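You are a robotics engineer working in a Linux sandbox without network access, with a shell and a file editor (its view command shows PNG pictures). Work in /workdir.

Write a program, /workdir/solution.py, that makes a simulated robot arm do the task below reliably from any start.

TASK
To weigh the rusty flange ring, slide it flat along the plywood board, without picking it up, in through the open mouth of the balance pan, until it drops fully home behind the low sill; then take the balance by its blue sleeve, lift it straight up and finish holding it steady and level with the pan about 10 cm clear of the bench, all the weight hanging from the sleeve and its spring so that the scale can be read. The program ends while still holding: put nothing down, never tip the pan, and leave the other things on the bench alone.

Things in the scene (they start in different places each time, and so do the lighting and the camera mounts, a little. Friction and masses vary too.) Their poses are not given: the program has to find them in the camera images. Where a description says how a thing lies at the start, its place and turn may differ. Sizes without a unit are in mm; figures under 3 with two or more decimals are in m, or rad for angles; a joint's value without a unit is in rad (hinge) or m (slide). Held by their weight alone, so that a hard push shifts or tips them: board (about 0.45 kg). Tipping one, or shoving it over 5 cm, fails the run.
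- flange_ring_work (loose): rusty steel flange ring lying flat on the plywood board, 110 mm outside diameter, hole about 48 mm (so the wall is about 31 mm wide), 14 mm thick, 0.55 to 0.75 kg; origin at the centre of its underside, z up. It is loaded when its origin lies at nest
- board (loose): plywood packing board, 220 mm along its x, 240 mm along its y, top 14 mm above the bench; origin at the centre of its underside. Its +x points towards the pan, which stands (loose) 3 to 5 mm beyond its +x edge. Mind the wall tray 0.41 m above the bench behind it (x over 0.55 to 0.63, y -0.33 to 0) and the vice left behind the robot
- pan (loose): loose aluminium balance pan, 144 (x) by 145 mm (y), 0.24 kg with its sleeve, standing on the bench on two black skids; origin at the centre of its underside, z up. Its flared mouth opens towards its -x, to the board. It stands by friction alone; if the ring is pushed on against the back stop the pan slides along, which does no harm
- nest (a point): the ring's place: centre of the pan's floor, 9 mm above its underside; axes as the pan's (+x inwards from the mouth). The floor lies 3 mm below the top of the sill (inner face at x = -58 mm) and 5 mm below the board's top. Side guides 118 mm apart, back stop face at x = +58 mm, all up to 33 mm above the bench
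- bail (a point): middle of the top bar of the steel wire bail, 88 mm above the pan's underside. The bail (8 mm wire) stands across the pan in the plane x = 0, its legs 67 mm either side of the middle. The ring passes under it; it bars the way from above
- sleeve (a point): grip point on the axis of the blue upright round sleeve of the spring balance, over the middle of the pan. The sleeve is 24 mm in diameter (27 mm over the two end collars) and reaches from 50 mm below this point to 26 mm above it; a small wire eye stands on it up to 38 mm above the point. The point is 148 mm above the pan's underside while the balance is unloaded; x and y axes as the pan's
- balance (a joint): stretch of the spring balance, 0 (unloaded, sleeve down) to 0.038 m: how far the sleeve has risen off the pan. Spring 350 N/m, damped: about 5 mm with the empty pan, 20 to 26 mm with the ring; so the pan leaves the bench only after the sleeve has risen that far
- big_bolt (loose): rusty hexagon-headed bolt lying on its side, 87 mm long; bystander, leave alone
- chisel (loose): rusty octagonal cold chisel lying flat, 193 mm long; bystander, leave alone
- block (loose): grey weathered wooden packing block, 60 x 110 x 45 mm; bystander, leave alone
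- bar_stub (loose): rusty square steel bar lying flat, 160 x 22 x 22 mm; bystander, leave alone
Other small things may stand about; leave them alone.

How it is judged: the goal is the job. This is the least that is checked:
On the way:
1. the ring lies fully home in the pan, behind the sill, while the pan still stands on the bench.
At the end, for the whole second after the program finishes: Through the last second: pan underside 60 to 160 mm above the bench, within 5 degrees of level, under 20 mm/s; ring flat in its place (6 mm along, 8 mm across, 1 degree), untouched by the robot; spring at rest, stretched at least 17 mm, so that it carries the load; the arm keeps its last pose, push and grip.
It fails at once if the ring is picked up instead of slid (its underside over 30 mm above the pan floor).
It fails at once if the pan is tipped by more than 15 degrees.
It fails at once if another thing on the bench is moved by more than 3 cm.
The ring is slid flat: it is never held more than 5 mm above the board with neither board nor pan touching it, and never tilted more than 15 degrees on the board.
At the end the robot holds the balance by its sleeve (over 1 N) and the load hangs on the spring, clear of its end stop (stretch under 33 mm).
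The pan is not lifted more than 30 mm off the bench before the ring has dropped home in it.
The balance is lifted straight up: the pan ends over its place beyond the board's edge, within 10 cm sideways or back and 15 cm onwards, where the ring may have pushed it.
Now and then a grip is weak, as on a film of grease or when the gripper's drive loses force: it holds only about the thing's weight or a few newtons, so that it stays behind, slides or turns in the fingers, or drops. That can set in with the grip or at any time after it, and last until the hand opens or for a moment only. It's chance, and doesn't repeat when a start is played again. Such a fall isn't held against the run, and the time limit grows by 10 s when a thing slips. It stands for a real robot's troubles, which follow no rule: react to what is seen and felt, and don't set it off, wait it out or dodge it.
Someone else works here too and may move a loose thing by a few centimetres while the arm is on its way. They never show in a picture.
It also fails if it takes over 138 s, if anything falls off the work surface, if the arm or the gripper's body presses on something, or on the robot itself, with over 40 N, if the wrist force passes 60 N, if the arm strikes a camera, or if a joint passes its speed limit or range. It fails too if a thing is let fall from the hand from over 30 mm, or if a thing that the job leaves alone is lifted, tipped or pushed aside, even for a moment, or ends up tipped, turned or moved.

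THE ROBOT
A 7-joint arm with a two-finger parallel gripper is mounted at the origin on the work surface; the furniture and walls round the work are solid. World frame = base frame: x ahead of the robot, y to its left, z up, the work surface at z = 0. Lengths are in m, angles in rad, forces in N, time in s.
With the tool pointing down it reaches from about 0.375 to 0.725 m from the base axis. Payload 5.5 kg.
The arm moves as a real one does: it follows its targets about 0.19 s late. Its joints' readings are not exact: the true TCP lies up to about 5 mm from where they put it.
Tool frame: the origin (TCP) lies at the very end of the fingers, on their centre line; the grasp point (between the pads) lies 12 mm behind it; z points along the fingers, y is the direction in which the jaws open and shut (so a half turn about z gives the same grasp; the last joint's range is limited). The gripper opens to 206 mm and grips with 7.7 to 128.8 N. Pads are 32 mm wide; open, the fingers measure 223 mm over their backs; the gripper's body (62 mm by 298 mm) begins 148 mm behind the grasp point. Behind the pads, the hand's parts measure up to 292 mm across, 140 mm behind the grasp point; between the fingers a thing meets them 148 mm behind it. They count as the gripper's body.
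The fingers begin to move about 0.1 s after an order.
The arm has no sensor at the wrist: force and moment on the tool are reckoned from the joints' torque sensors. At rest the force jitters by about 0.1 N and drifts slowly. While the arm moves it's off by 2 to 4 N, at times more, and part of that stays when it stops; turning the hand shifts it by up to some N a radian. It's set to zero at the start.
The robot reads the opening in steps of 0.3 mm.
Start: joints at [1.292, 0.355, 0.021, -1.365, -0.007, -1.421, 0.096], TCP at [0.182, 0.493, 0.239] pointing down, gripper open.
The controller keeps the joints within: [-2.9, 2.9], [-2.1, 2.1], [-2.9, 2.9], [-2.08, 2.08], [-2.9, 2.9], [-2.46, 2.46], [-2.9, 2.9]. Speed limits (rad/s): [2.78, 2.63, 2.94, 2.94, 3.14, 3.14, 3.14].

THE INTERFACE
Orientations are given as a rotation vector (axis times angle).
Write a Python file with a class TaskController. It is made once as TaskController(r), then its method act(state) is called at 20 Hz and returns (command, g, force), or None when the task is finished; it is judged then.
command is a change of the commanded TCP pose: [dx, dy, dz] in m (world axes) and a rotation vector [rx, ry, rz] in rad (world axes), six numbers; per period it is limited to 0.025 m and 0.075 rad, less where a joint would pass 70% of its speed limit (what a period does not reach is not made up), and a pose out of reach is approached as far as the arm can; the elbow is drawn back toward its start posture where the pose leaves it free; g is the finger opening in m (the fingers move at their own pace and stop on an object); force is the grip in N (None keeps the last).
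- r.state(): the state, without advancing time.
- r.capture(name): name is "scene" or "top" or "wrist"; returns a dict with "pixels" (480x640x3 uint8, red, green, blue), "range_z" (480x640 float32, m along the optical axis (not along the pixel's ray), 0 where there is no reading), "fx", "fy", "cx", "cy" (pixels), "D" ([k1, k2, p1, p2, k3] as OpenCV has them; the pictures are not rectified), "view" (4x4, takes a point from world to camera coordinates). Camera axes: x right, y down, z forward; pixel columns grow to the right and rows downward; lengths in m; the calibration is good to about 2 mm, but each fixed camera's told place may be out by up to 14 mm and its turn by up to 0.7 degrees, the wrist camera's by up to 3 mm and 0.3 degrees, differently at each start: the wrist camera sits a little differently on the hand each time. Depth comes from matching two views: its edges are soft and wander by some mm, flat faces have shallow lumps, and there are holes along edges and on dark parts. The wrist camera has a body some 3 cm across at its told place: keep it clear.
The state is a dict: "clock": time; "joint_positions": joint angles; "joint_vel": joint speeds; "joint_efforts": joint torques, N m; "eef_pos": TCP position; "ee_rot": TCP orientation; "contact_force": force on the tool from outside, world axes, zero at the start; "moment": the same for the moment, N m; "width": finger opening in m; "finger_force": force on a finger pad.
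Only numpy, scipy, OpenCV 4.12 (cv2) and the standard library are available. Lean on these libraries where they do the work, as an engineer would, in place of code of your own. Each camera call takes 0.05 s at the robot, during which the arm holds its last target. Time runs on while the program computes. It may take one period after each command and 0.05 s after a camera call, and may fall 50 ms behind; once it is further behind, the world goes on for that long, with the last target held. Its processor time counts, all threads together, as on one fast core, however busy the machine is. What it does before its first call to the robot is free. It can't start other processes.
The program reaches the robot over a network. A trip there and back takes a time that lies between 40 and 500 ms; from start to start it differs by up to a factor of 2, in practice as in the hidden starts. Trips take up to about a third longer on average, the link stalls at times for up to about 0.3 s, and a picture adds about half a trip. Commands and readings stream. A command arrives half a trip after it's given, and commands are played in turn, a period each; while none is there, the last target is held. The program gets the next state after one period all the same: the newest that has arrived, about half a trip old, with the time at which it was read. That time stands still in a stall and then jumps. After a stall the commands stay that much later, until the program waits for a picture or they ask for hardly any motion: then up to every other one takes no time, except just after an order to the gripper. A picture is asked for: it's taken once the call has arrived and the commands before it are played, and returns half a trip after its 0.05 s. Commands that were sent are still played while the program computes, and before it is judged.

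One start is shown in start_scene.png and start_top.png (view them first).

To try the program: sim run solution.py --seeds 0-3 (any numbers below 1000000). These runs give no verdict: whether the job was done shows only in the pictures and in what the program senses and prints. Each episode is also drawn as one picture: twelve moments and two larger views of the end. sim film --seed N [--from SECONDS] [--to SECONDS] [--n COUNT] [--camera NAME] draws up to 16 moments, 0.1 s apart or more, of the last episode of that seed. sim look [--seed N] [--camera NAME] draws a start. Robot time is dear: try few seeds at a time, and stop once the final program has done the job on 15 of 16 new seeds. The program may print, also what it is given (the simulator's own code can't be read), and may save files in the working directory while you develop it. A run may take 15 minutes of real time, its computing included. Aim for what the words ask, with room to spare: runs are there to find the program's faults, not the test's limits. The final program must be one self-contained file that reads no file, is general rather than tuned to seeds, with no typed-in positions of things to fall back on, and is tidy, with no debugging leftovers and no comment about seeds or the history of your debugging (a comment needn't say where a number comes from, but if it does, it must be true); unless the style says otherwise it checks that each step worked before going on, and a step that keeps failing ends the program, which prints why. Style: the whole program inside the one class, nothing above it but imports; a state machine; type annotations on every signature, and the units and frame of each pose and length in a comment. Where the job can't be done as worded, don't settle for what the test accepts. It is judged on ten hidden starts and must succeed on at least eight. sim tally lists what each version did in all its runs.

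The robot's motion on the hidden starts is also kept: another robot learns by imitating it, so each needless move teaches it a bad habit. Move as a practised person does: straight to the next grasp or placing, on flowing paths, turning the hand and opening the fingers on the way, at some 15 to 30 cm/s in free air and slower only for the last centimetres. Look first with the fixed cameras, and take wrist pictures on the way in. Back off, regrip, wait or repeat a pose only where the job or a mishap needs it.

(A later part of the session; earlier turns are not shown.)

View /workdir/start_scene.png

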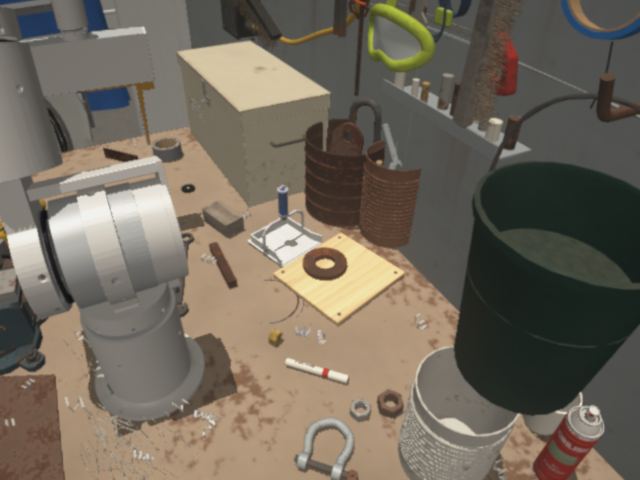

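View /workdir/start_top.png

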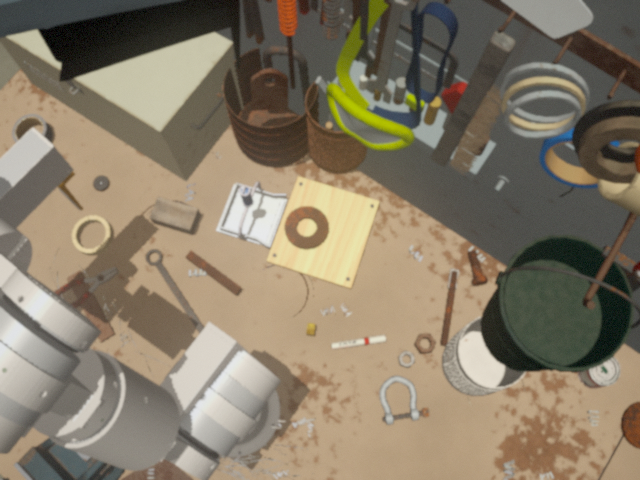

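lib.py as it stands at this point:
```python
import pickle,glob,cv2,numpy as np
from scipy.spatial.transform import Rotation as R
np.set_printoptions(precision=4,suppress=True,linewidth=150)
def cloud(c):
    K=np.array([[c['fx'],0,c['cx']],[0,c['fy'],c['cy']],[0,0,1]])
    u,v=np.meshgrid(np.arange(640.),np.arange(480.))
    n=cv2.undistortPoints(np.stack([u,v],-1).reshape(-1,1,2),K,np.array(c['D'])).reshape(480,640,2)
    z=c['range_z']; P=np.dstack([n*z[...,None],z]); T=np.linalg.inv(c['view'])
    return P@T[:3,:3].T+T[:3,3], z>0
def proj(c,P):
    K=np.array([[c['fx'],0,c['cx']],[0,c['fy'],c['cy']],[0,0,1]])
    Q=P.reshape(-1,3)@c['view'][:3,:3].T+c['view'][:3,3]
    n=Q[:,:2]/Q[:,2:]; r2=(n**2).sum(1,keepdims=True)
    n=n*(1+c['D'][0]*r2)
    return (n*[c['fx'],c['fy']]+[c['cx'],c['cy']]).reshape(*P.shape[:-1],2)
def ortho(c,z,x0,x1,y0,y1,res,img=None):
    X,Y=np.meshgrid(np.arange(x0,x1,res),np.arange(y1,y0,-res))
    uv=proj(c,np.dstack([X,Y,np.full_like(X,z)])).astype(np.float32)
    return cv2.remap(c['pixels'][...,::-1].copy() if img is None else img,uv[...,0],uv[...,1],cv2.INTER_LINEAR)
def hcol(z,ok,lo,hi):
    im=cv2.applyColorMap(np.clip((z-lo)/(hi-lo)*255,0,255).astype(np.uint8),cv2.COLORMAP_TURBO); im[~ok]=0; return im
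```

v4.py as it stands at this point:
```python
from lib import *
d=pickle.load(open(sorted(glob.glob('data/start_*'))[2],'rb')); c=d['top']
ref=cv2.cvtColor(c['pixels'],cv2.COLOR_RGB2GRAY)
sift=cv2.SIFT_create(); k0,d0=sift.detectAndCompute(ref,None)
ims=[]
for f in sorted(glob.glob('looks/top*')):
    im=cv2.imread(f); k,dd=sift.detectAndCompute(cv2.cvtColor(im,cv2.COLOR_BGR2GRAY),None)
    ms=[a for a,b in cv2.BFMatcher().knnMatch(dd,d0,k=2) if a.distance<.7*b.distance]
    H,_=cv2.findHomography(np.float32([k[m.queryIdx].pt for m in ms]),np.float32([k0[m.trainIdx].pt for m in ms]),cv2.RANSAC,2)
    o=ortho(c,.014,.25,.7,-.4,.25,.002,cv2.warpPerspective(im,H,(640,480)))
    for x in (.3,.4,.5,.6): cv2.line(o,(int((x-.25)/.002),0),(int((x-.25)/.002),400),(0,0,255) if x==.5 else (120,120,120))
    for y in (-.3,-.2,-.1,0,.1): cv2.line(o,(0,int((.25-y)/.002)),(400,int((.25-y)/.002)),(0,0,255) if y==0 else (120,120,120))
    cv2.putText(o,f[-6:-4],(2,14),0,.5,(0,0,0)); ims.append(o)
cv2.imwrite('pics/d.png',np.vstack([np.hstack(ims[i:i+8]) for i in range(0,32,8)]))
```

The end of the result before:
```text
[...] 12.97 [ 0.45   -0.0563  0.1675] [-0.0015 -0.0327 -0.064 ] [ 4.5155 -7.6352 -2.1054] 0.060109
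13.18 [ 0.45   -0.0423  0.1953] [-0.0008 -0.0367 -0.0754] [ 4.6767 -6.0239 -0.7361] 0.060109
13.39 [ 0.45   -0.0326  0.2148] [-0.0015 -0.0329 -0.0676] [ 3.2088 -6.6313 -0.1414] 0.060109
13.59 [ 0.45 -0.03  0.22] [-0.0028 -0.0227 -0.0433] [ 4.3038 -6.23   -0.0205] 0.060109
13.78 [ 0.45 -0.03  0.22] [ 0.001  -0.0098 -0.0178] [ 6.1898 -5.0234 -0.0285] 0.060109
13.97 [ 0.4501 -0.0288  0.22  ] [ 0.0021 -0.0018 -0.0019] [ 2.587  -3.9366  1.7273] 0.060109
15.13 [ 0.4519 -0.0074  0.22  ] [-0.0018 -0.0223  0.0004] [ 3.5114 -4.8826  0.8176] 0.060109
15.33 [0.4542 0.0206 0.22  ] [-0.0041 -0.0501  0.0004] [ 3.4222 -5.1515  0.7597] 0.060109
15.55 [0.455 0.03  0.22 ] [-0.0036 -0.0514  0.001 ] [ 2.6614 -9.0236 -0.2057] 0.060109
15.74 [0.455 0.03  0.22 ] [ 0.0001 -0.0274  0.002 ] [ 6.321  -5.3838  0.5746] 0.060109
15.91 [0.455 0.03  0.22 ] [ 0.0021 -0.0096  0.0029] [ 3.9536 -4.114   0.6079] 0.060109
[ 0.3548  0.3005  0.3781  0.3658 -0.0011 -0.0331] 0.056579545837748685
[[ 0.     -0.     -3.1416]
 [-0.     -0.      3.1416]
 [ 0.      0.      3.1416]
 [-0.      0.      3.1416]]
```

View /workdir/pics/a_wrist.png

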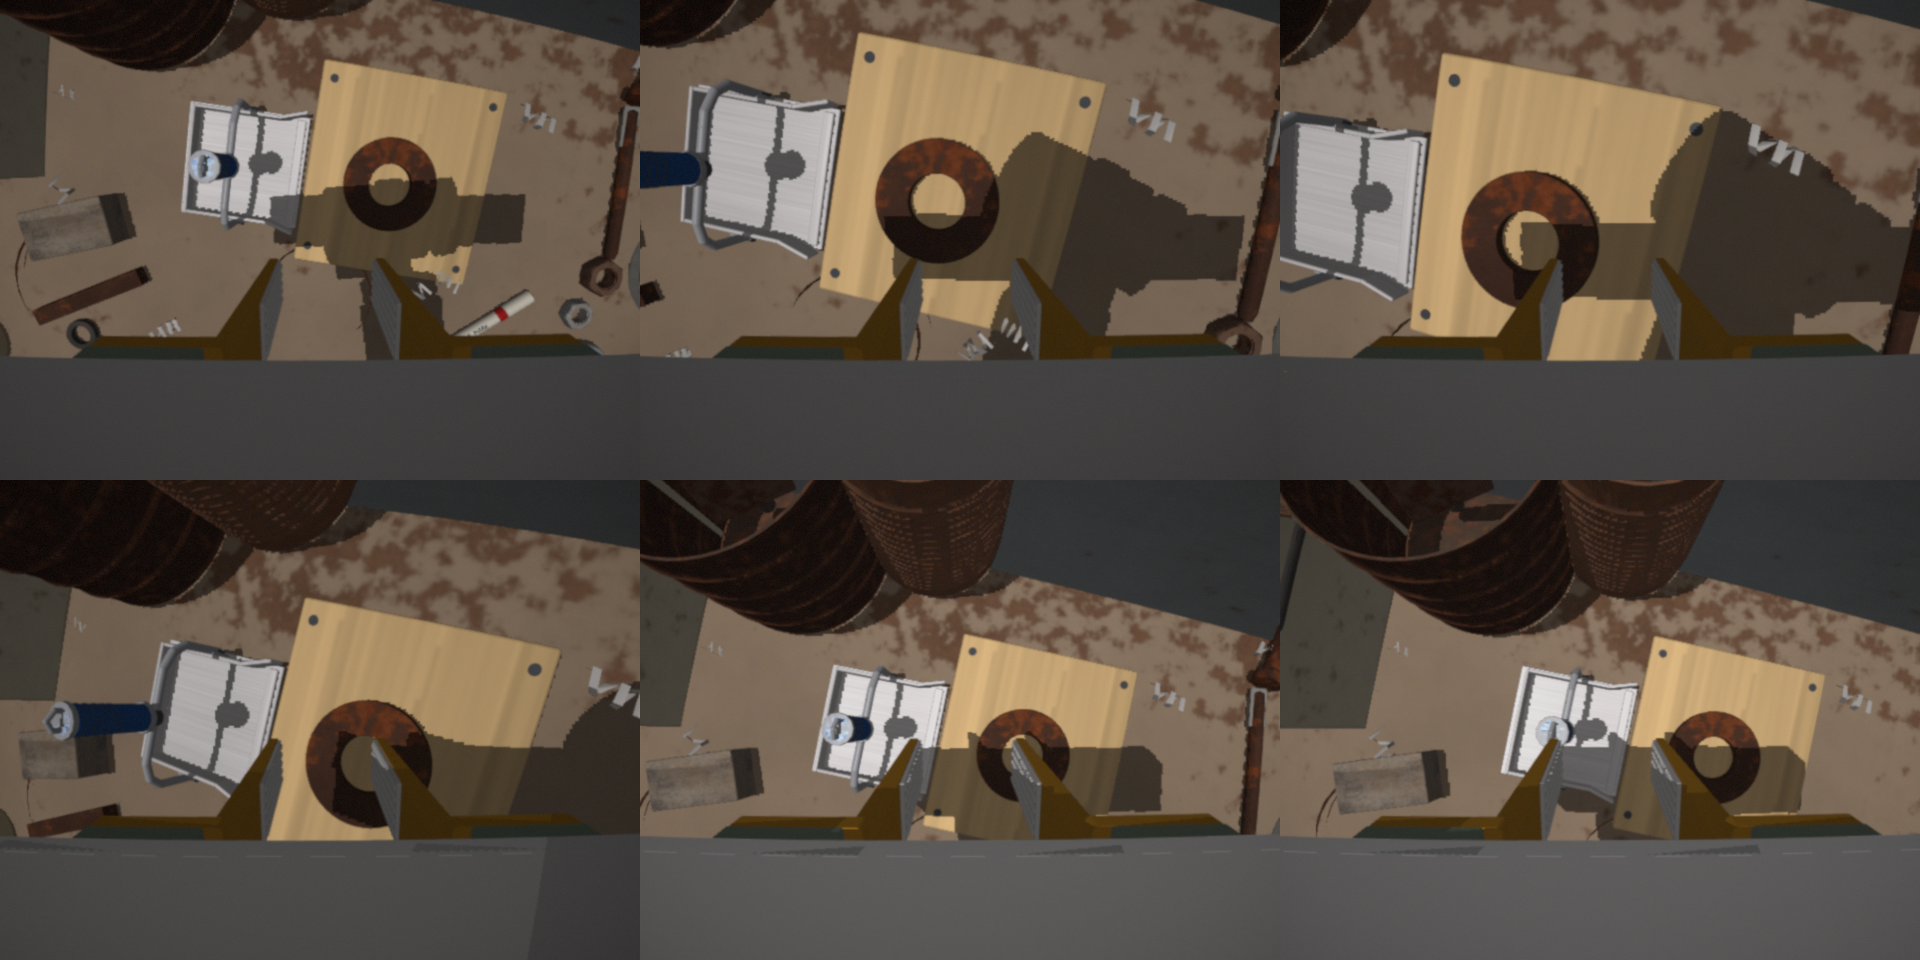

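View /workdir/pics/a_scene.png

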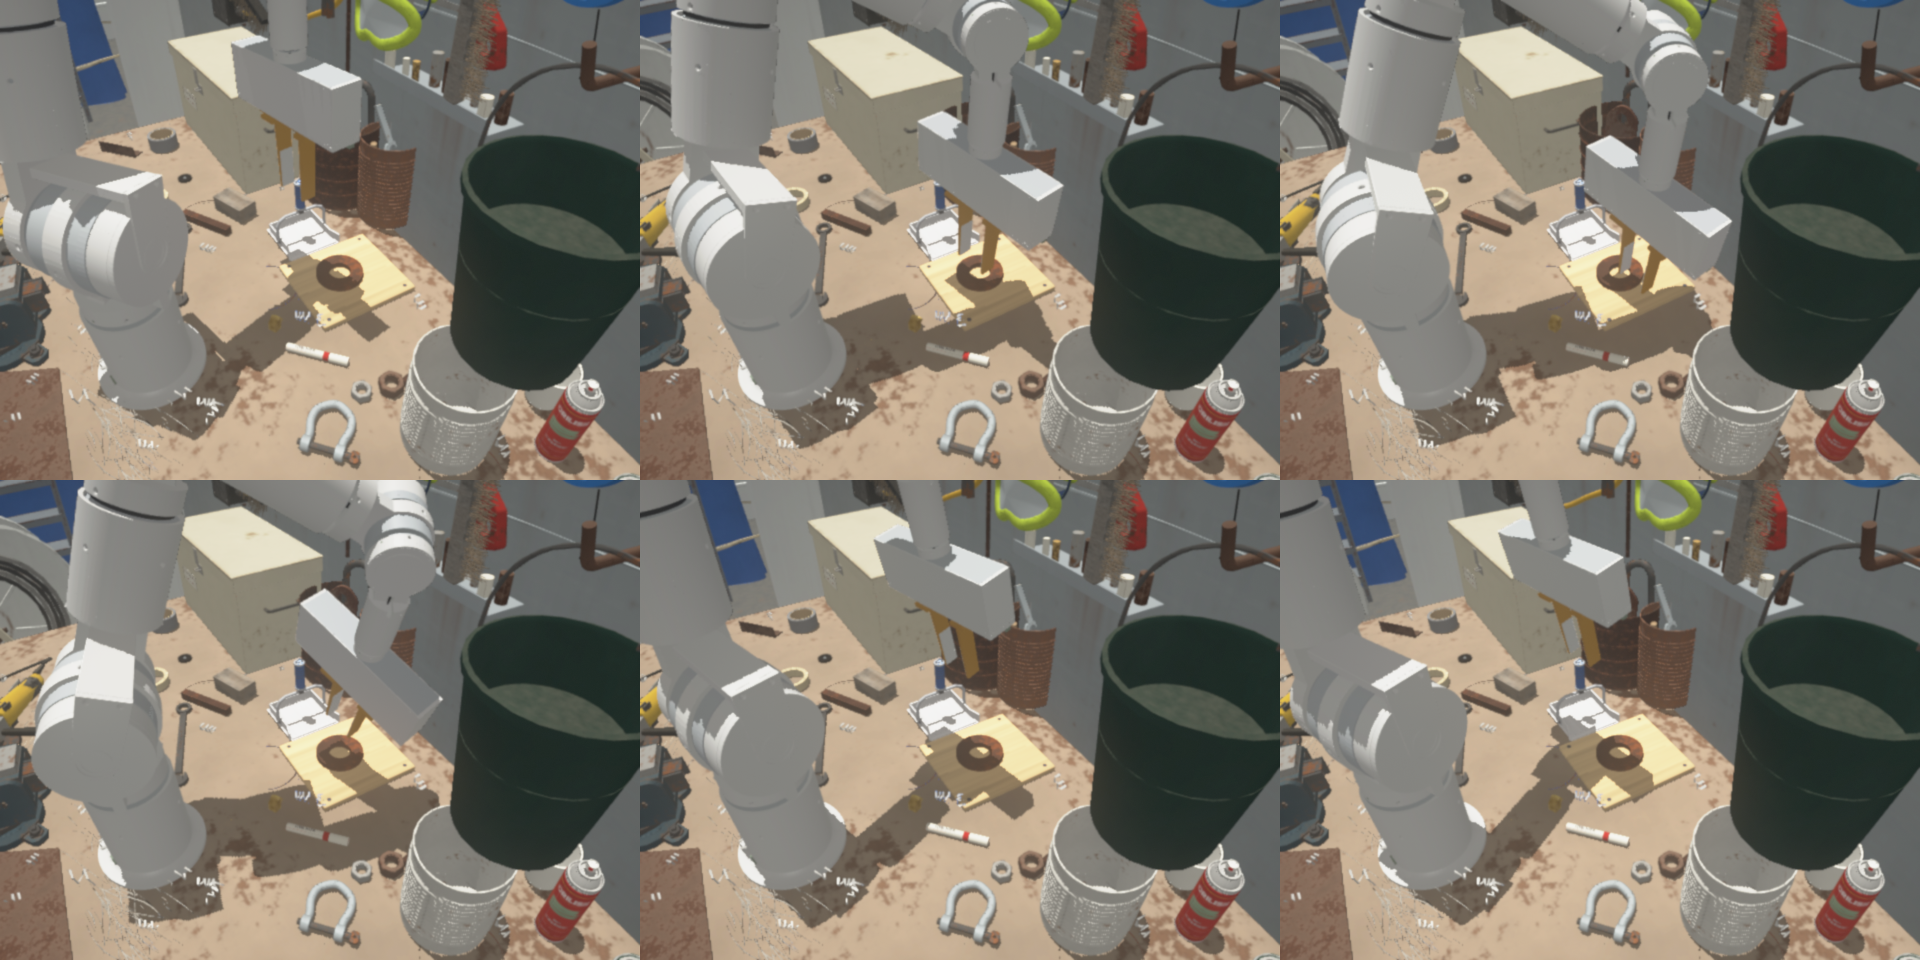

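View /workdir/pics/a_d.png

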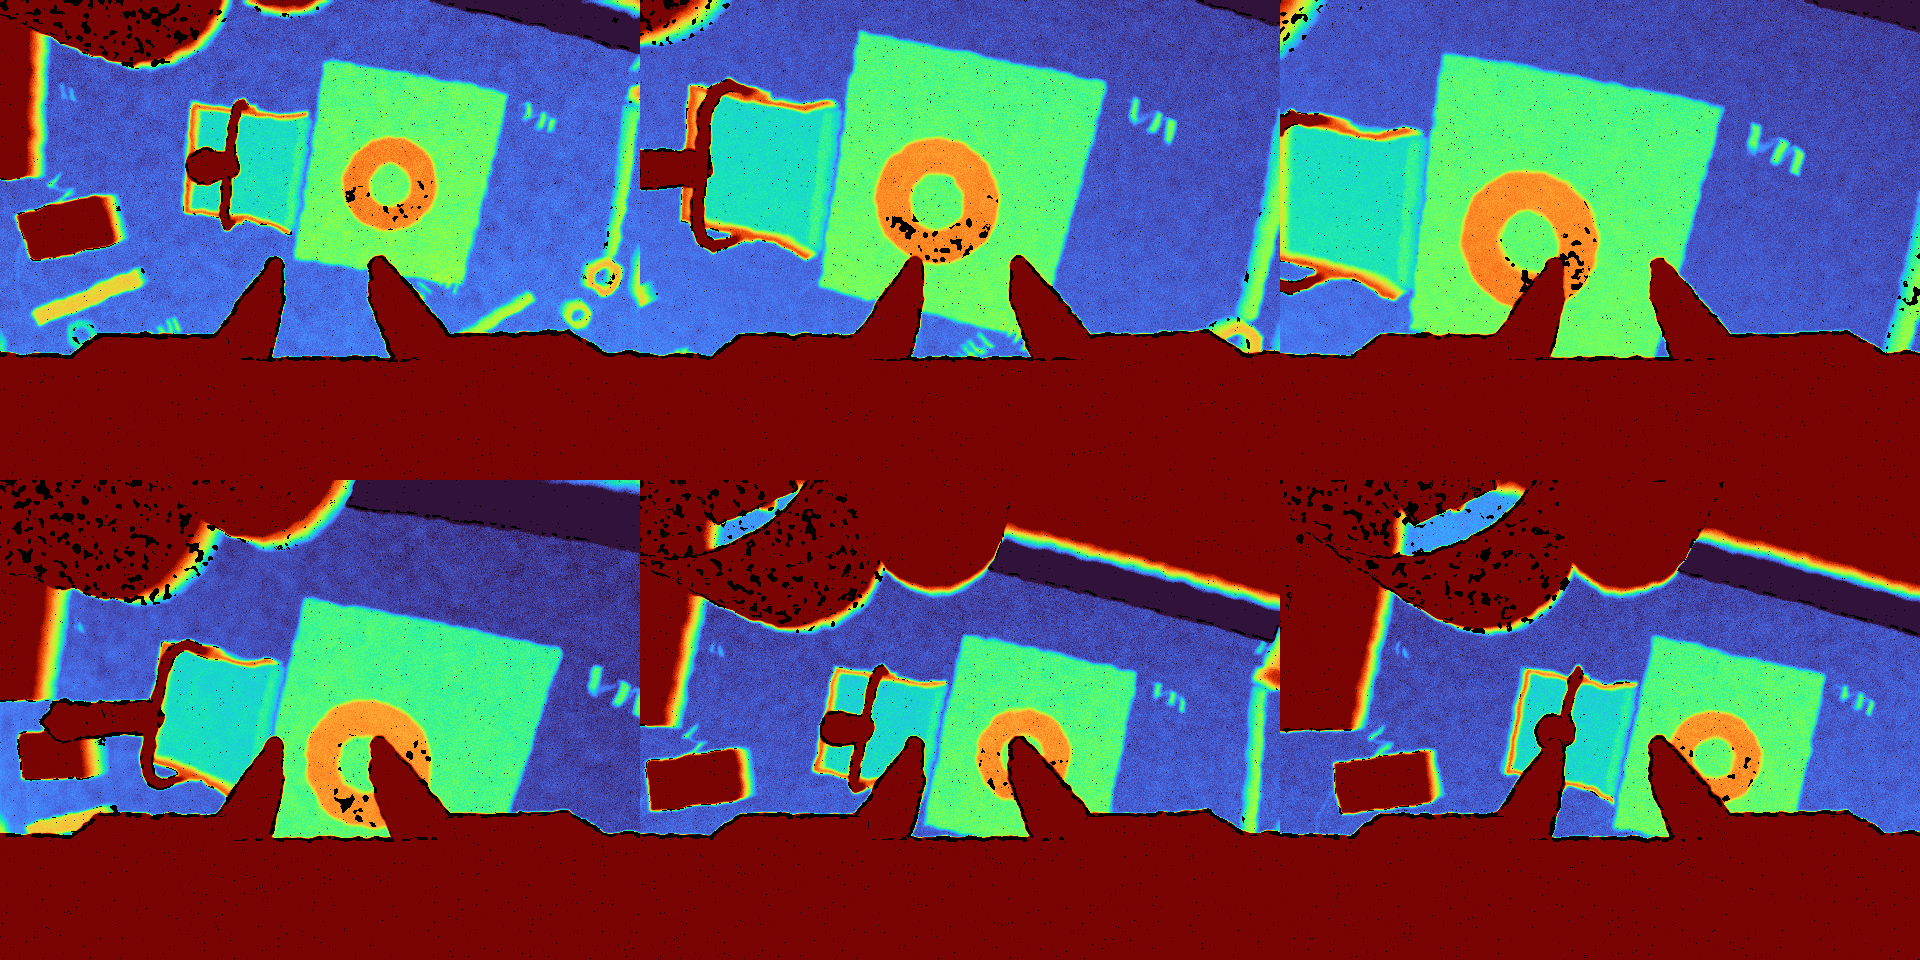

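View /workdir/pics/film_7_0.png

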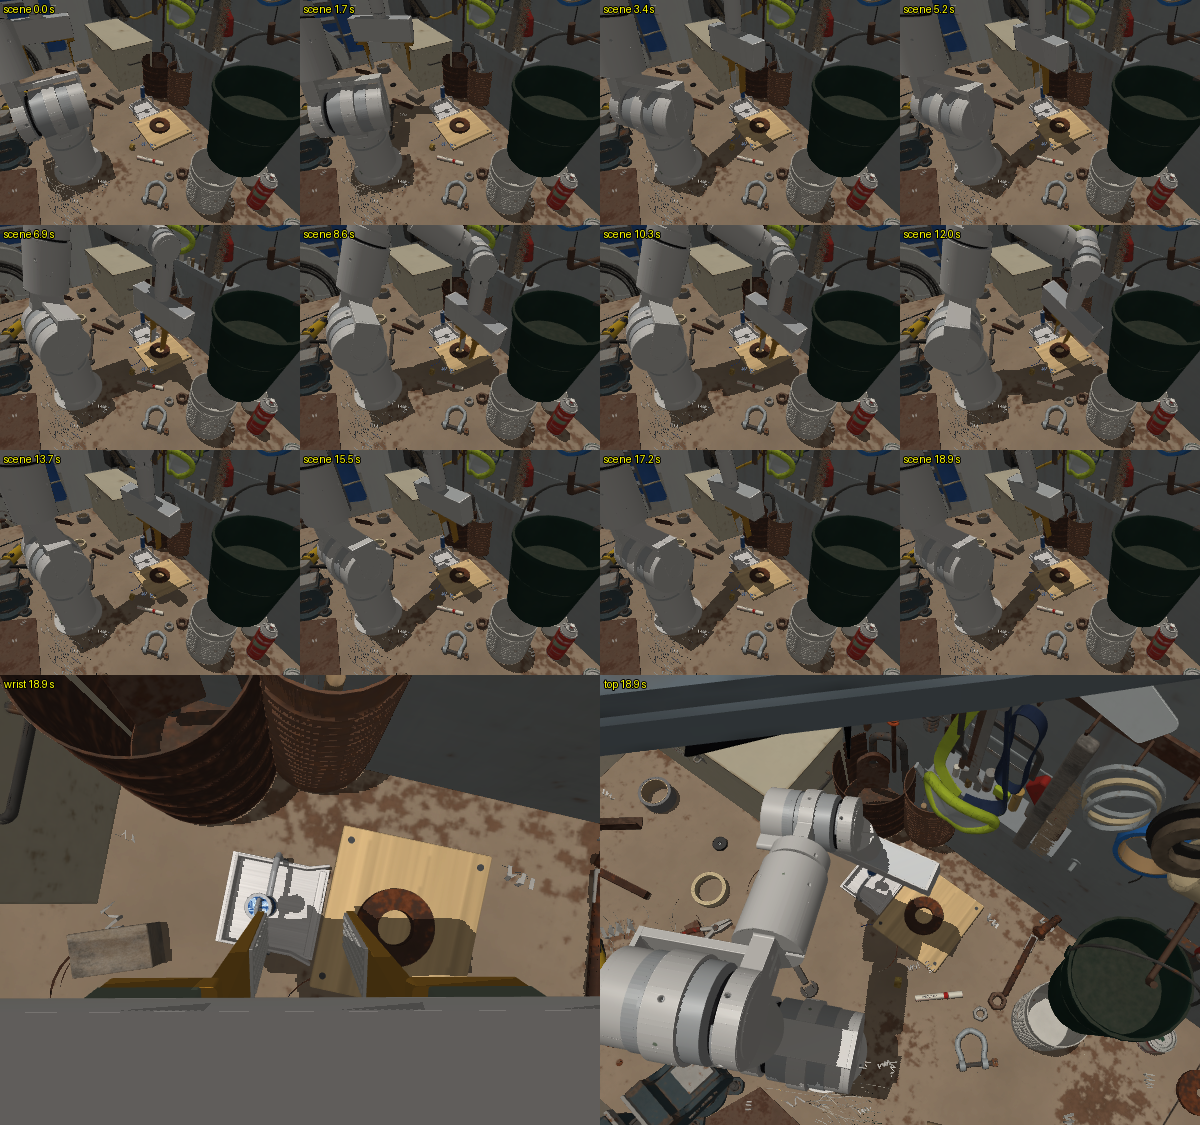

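```bash
cd /workdir; cat > v6.py <<'E'
from lib import *
log,pics=pickle.load(open(sorted(glob.glob('data/p2_*'))[-1],'rb'))
from scipy.optimize import least_squares
Q=np.array([l['joint_positions'] for l in log]);PP=np.array([l['eef_pos'] for l in log])
def fk(x,Q):
    r=R.identity(len(Q));p=np.zeros((len(Q),3));p[:,2]=x[0]
    off={1:[0,x[1],0],2:[x[2],0,x[3]],3:[0,x[4],0],4:[x[5],0,x[6]],5:[0,x[7],0],6:[0,0,x[8]],0:[x[9],0,0]}
    for i,(a,s) in enumerate(zip('zyzyzyz',[1,1,1,-1,1,-1,1])):
        r=r*R.from_euler(a,s*Q[:,i]); p=p+r.apply(off[i])
    return p,r
o=least_squares(lambda x:(fk(x,Q)[0]-PP).ravel(),[.3,0,0,.4,0,0,.4,0,.4,0]);print(o.x,abs(o.fun).max())
W=[c for c in pics if c['name']=='wrist']
def scat(a,b,C,x0,x1,y0,y1,res,grid=.01):
    w,h=int((x1-x0)/res),int((y1-y0)/res); im=np.full((h,w,3),255,np.uint8)
    for x in np.arange(np.ceil(x0/grid)*grid,x1,grid):
        cv2.line(im,(int((x-x0)/res),0),(int((x-x0)/res),h),(210,210,210)); cv2.putText(im,'%d'%round(x*1e3),(int((x-x0)/res),12),0,.35,(0,0,0))
    for y in np.arange(np.ceil(y0/grid)*grid,y1,grid):
        cv2.line(im,(0,int((y1-y)/res)),(w,int((y1-y)/res)),(210,210,210)); cv2.putText(im,'%d'%round(y*1e3),(0,int((y1-y)/res)),0,.35,(0,0,0))
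    i=((y1-b)/res).astype(int);j=((a-x0)/res).astype(int);m=(i>=0)&(i<h-1)&(j>=0)&(j<w-1)
    for di in(0,1):
        for dj in(0,1): im[i[m]+di,j[m]+dj]=C[m]
    return im
ims=[]
for c in (W[0],W[2]):
    P,ok=cloud(c); st=c['state']; T=R.from_rotvec(st['ee_rot']).inv().apply(P[ok]-st['eef_pos']); C=c['pixels'][ok][:,::-1]
    ims.append(np.hstack([scat(T[:,1],-T[:,2],C,-.16,.16,-.01,.2,.0003),scat(T[:,0],-T[:,2],C,-.06,.08,-.01,.2,.0003)]))
cv2.imwrite('pics/f.png',np.vstack(ims))
cv2.imwrite('pics/g.png',np.vstack([cv2.resize(W[0]['pixels'][240:370,80:570,::-1],None,fx=3.5,fy=3.5,interpolation=cv2.INTER_CUBIC)[:,:1715],cv2.resize(np.clip(W[2]['pixels'][240:370,200:445,::-1]*1.6,0,255).astype(np.uint8),None,fx=7,fy=7,interpolation=cv2.INTER_CUBIC)]))
E
python3 v6.py
```

View /workdir/pics/f.png

View /workdir/pics/g.png

```text
[ 0.333   0.0998  0.      0.4583 -0.0827 -0.      0.3654 -0.0638  0.4692  0.    ] 8.100634052432554e-11
```

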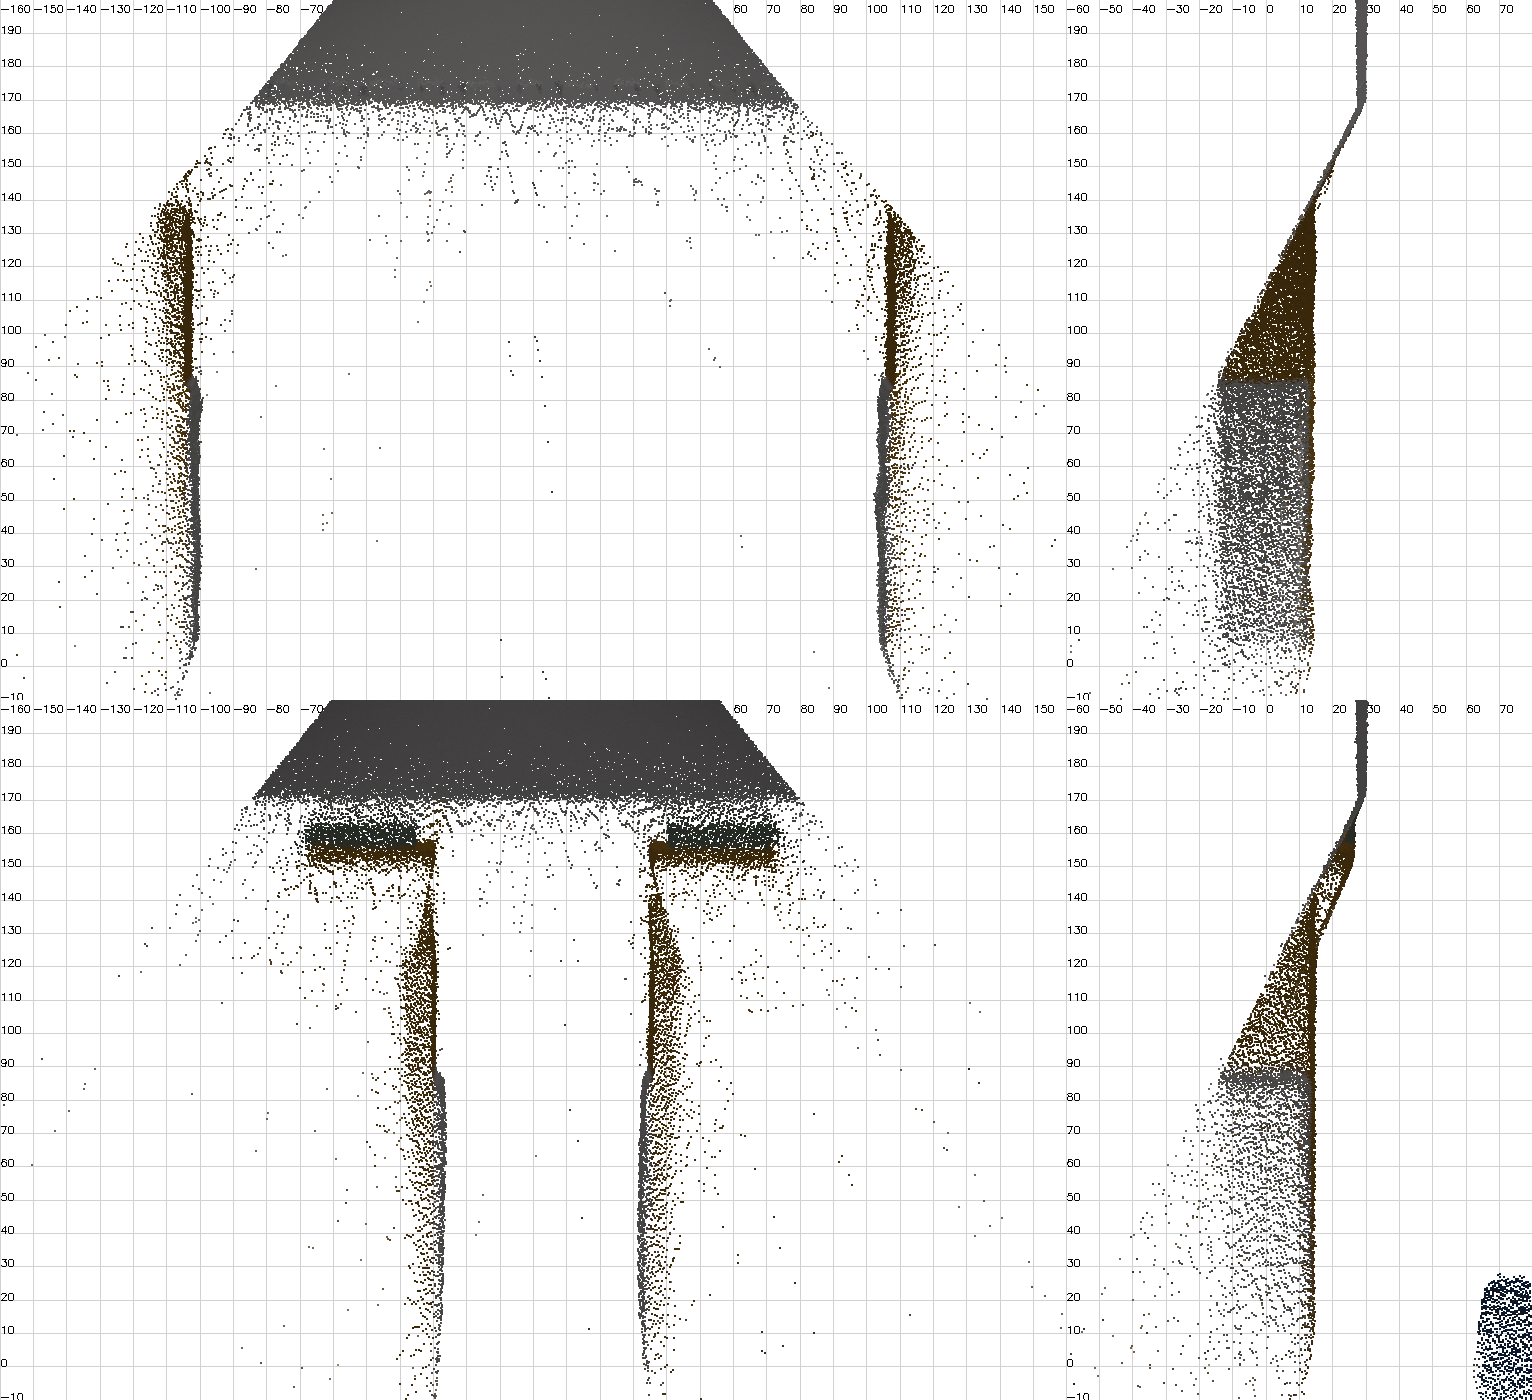

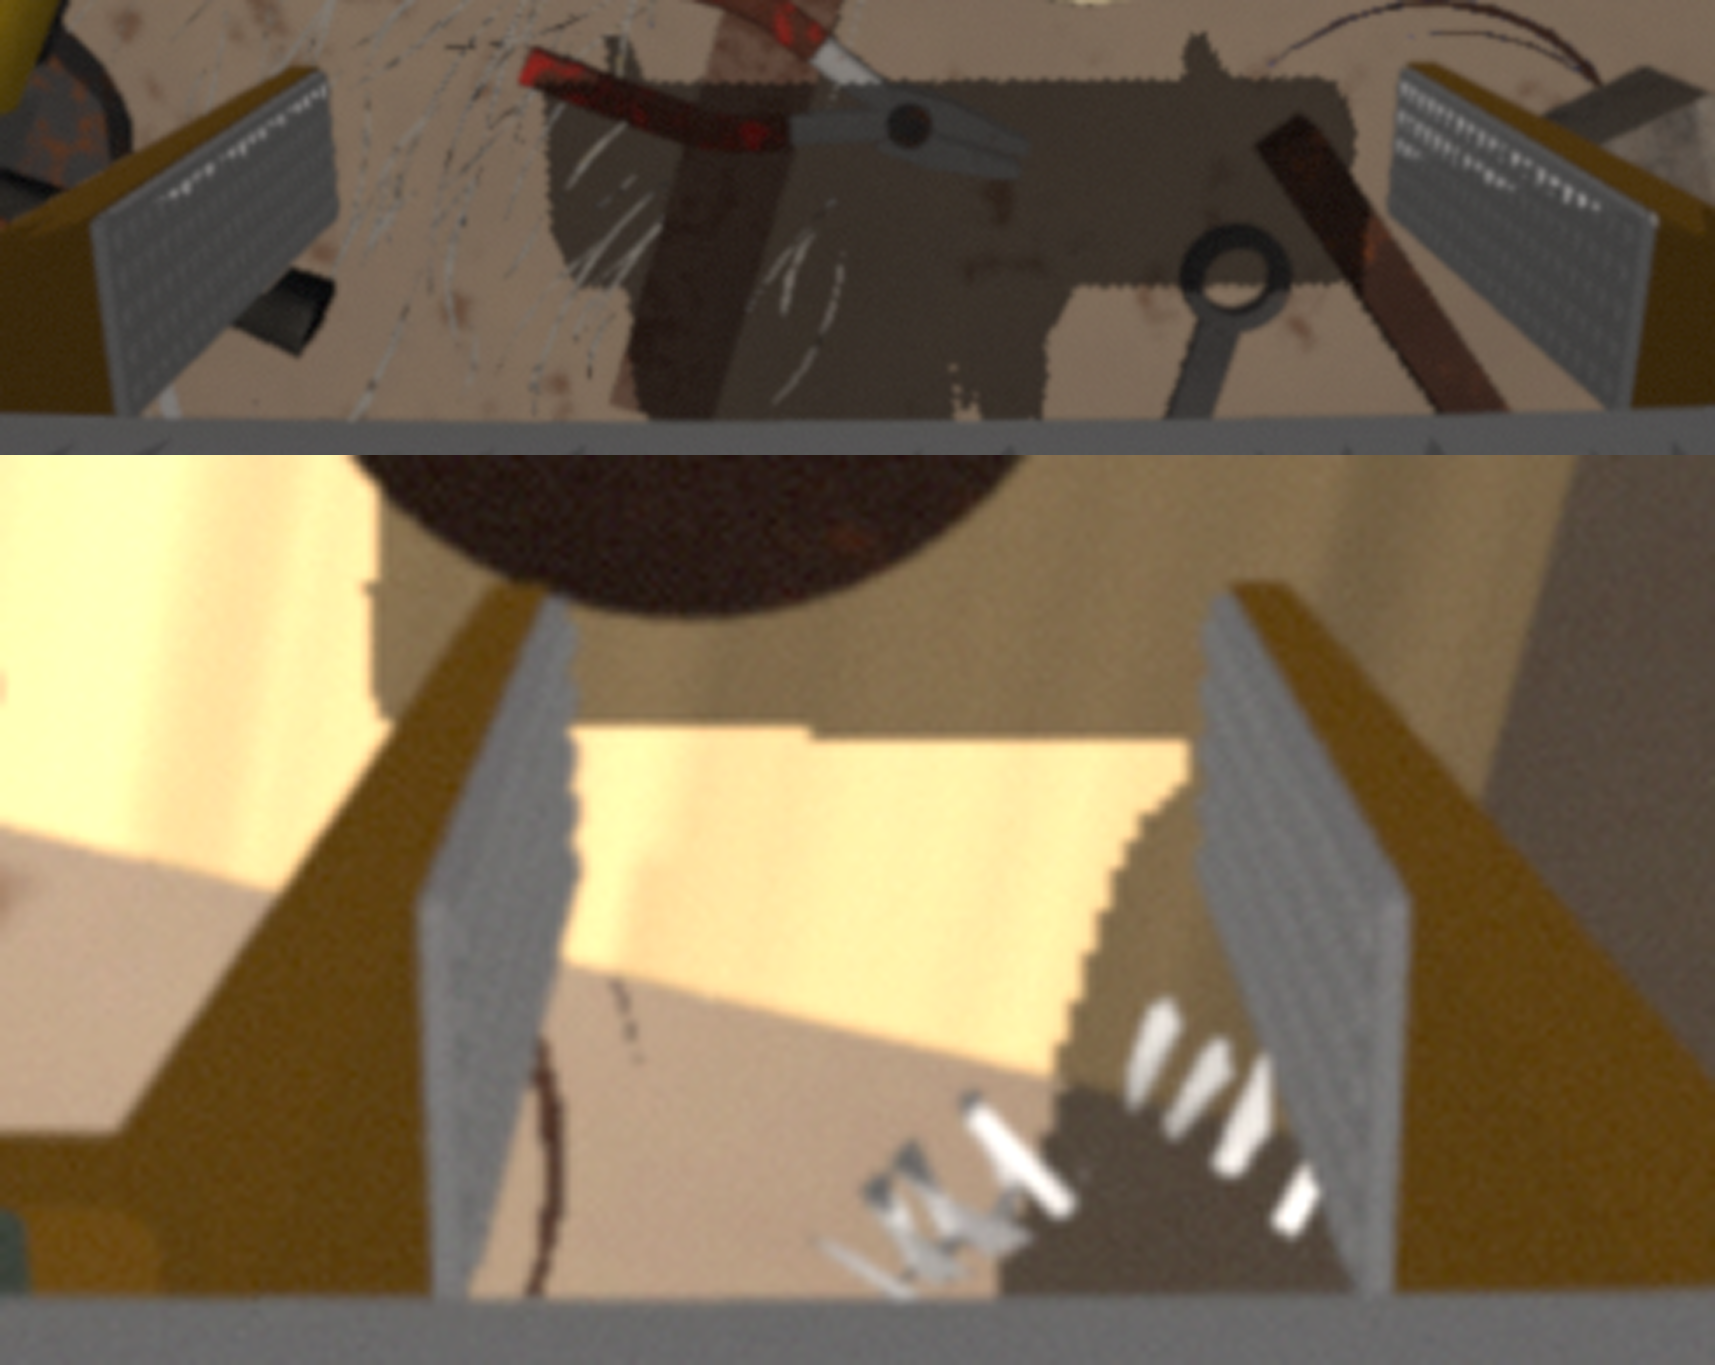

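```bash
cd /workdir; cat >> lib.py <<'E'
def scat(a,b,C,x0,x1,y0,y1,res,grid=.01):
    w,h=int((x1-x0)/res),int((y1-y0)/res); im=np.full((h,w,3),255,np.uint8)
    i=((y1-b)/res).astype(int);j=((a-x0)/res).astype(int);m=(i>=0)&(i<h-2)&(j>=0)&(j<w-2)
    for di in(0,1,2):
        for dj in(0,1,2): im[i[m]+di,j[m]+dj]=C[m]
    for x in np.arange(np.ceil(x0/grid)*grid,x1,grid):
        cv2.line(im,(int((x-x0)/res),0),(int((x-x0)/res),h),(150,150,150)); cv2.putText(im,'%d'%round(x*1e3),(int((x-x0)/res),12),0,.35,(0,0,0))
    for y in np.arange(np.ceil(y0/grid)*grid,y1,grid):
        cv2.line(im,(0,int((y1-y)/res)),(w,int((y1-y)/res)),(150,150,150)); cv2.putText(im,'%d'%round(y*1e3),(0,int((y1-y)/res)),0,.35,(0,0,0))
    return im
E
cat > v7.py <<'E'
from lib import *
log,pics=pickle.load(open(sorted(glob.glob('data/p2_*'))[-1],'rb'))
W=[c for c in pics if c['name']=='wrist']
ims=[];im2=[]
for c in (W[1],W[2],W[6]):
    P,ok=cloud(c); P=P[ok]
    b=P[(abs(P[:,2])<.006)&(P[:,0]>.3)]; A=np.c_[b[:,:2]-[.45,0],np.ones(len(b))]; pl=np.linalg.lstsq(A,b[:,2],rcond=None)[0]; print(pl)
    P[:,2]-=np.c_[P[:,:2]-[.45,0],np.ones(len(P))]@pl
    if c is W[1]:
        s=P[(P[:,2]>.168)&(P[:,2]<.19)&(abs(P[:,0]-.47)<.05)&(abs(P[:,1]-.06)<.08)]; o=s[:,:2].mean(0)
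        b=P[(abs(P[:,2]-.014)<.003)&(abs(P[:,0]-.45)<.17)&(abs(P[:,1]+.13)<.15)]
        H=np.zeros((400,400),np.uint8);H[((b[:,1]+.35)*1e3).astype(int),((b[:,0]-.25)*1e3).astype(int)]=1
        H=cv2.morphologyEx(cv2.morphologyEx(H,cv2.MORPH_CLOSE,np.ones((3,3))),cv2.MORPH_OPEN,np.ones((15,15))); rect=cv2.minAreaRect(max(cv2.findContours(H,0,1)[0],key=len));print(o,rect)
        yaw=np.radians(rect[2])
    Q=R.from_euler('z',-yaw).apply(P-[*o,0])
    ims.append(scat(Q[:,0],Q[:,1],hcol(Q[:,2:],np.ones((len(Q),1),bool),0,.04)[:,0],-.1,.085,-.085,.085,.0003))
    im2.append(scat(Q[:,0],Q[:,2],hcol(Q[:,1:2],np.ones((len(Q),1),bool),-.08,.08)[:,0]+0*(abs(Q[:,1:2])<.08).astype(np.uint8),-.1,.085,-.005,.195,.0003) if c is not W[2] else scat(Q[abs(Q[:,0])<.014,1],Q[abs(Q[:,0])<.014,2],np.zeros((len(Q[abs(Q[:,0])<.014]),3)),-.1,.085,-.005,.195,.0003))
    m=abs(Q[:,1])<.04
    print([ (x,round(float(np.median(Q[m&(abs(Q[:,0]*1e3-x)<1),2]))*1e3,1)) for x in range(-90,-48,2)])
cv2.imwrite('pics/f.png',np.vstack([np.hstack(ims),np.hstack(im2)]))
E
python3 v7.py
cat > v8.py <<'E'
from lib import *
from scipy.ndimage import map_coordinates,gaussian_filter
L=[]
for f in sorted(glob.glob('data/start_*')):
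    d=pickle.load(open(f,'rb')); c=d['wrist']; c['state']=d['state']; L.append(c)
log,pics=pickle.load(open(sorted(glob.glob('data/p2_*'))[-1],'rb'))
L+=[c for c in pics if c['name']=='wrist']
M=np.array([[0,-.9787,-.2052,.076],[1,0,0,-.0033],[0,-.2052,.9787,-.2565],[0,0,0,1]])
for c in L:
    c=dict(c); c['view']=np.linalg.inv(M); T,ok=cloud(c); g=c['state']['width']
    body=T[375:475,20:620][ok[375:475,20:620]]
    pl=np.linalg.lstsq(np.c_[body[:,1],body[:,2]+.17,np.ones(len(body))],body[:,0],rcond=None)[0]
    # body's lower edge
    px=c['pixels'].astype(float); zs=[]
    for u in range(295,345,5):
        col=px[335:375,u-2:u+3].mean(1); gr=np.linalg.norm(np.diff(col,axis=0),axis=1)
        ref=np.median(col[-8:],0); dist=np.linalg.norm(col-ref,axis=1); 
        k=np.argmax(gr*(np.arange(len(gr))>np.max(np.nonzero(dist>15)[0],initial=0)-3)); k=min(max(k,2),len(gr)-3); w=gr[k-2:k+3]; v=335+.5+(w@np.arange(k-2,k+3))/w.sum()
        n=cv2.undistortPoints(np.array([[[u,v]]],float),np.array([[c['fx'],0,c['cx']],[0,c['fy'],c['cy']],[0,0,1]]),c['D'])[0,0]
        ray=M[:3,:3]@[*n,1]; o=M[:3,3]; t=(pl[2]+pl[0]*o[1]+pl[1]*(o[2]+.17)-o[0])/(ray[0]-pl[0]*ray[1]-pl[1]*ray[2]); zs.append(o[2]+t*ray[2])
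    P=T[ok]; out=[]
    for s in(-1,1):
        m=(abs(P[:,1]-s*g/2)<.007)&(P[:,2]>-.075)&(P[:,2]<-.015)&(abs(P[:,0])<.008); out.append(np.median(P[m,1])*1e3)
    m=(abs(abs(P[:,1])-g/2-.005)<.004)&(P[:,2]>-.11)&(P[:,2]<-.02)&(P[:,0]>.010)&(P[:,0]<.022)
    print('plane',pl*1e3,'edge z %.2f +- %.2f'%(np.median(zs)*1e3,np.std(zs)*1e3),'pads mid %.2f gap err %.2f'%(np.mean(out),out[1]-out[0]-g*1e3),'side %.2f'%(np.median(P[m,0])*1e3))
E
python3 v8.py
```

View /workdir/pics/f.png

```text
[-0.0062 -0.0004  0.0003]
[0.4715 0.0713] ((190.98162841796875, 237.6134490966797), (219.02560424804688, 241.3119659423828), 75.80526733398438)
[(-90, 427.0), (-88, 426.9), (-86, 426.9), (-84, 426.6), (-82, 426.3), (-80, 426.6), (-78, 426.9), (-76, 427.3), (-74, 427.1), (-72, 424.8), (-70, 425.2), (-68, 425.3), (-66, 423.7), (-64, 424.8), (-62, 425.4), (-60, 425.5), (-58, 425.3), (-56, 424.9), (-54, 427.1), (-52, 427.7), (-50, 427.9)]
[-0.0073  0.0027  0.0001]
[(-90, 14.3), (-88, 14.2), (-86, 14.3), (-84, 14.4), (-82, 14.4), (-80, 14.3), (-78, 13.9), (-76, 12.2), (-74, 8.8), (-72, 5.5), (-70, 4.1), (-68, 7.8), (-66, 10.2), (-64, 11.5), (-62, 12.1), (-60, 12.2), (-58, 12.2), (-56, 11.7), (-54, 10.6), (-52, 9.7), (-50, 9.5)]
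[-0.0007 -0.0001 -0.0005]
[(-90, 412.7), (-88, 411.9), (-86, 410.6), (-84, 409.1), (-82, 399.4), (-80, 380.8), (-78, 393.9), (-76, 406.0), (-74, 403.4), (-72, 413.4), (-70, 414.9), (-68, 415.5), (-66, 414.6), (-64, 414.8), (-62, 414.7), (-60, 414.7), (-58, 414.2), (-56, 415.1), (-54, 414.4), (-52, 415.2), (-50, 414.5)]
plane [ 0.2776 -5.5065 29.9535] edge z -168.21 +- 0.08 pads mid 0.47 gap err 0.63 side 14.18
plane [-2.4821 -3.4828 27.5144] edge z -166.00 +- 0.05 pads mid 1.12 gap err 1.17 side 12.20
plane [ 1.4739 -1.9125 28.6978] edge z -167.43 +- 0.03 pads mid -1.57 gap err 1.15 side 13.09
plane [ 1.6671 -3.8499 28.3435] edge z -167.87 +- 1.42 pads mid 1.26 gap err 0.38 side 12.82
plane [ 3.3581 -3.5151 30.911 ] edge z -165.32 +- 3.45 pads mid 0.58 gap err -0.32 side 15.31
plane [-2.2225 -4.106  31.9826] edge z -165.84 +- 0.06 pads mid 1.24 gap err 0.51 side 16.01
plane [ 2.0263 -4.6271 28.3204] edge z -167.81 +- 1.55 pads mid 1.28 gap err 0.25 side 12.80
plane [ 1.9879 -4.0677 28.3236] edge z -168.05 +- 0.04 pads mid 1.23 gap err -0.34 side 12.99
plane [ 1.9984 -3.6518 28.3456] edge z -168.03 +- 0.08 pads mid 1.23 gap err -0.55 side 13.27
plane [ 2.2421 -4.4009 28.3241] edge z -168.07 +- 0.03 pads mid 1.44 gap err -0.66 side 13.13
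plane [ 1.9614 -5.1681 28.3054] edge z -168.03 +- 0.03 pads mid 1.40 gap err -0.52 side 13.12
plane [ 2.142  -4.4631 28.3256] edge z -167.88 +- 0.16 pads mid 1.33 gap err -0.49 side 13.11
plane [ 1.8697 -3.8044 28.3477] edge z -167.90 +- 0.18 pads mid 1.17 gap err -0.98 side 13.16
```

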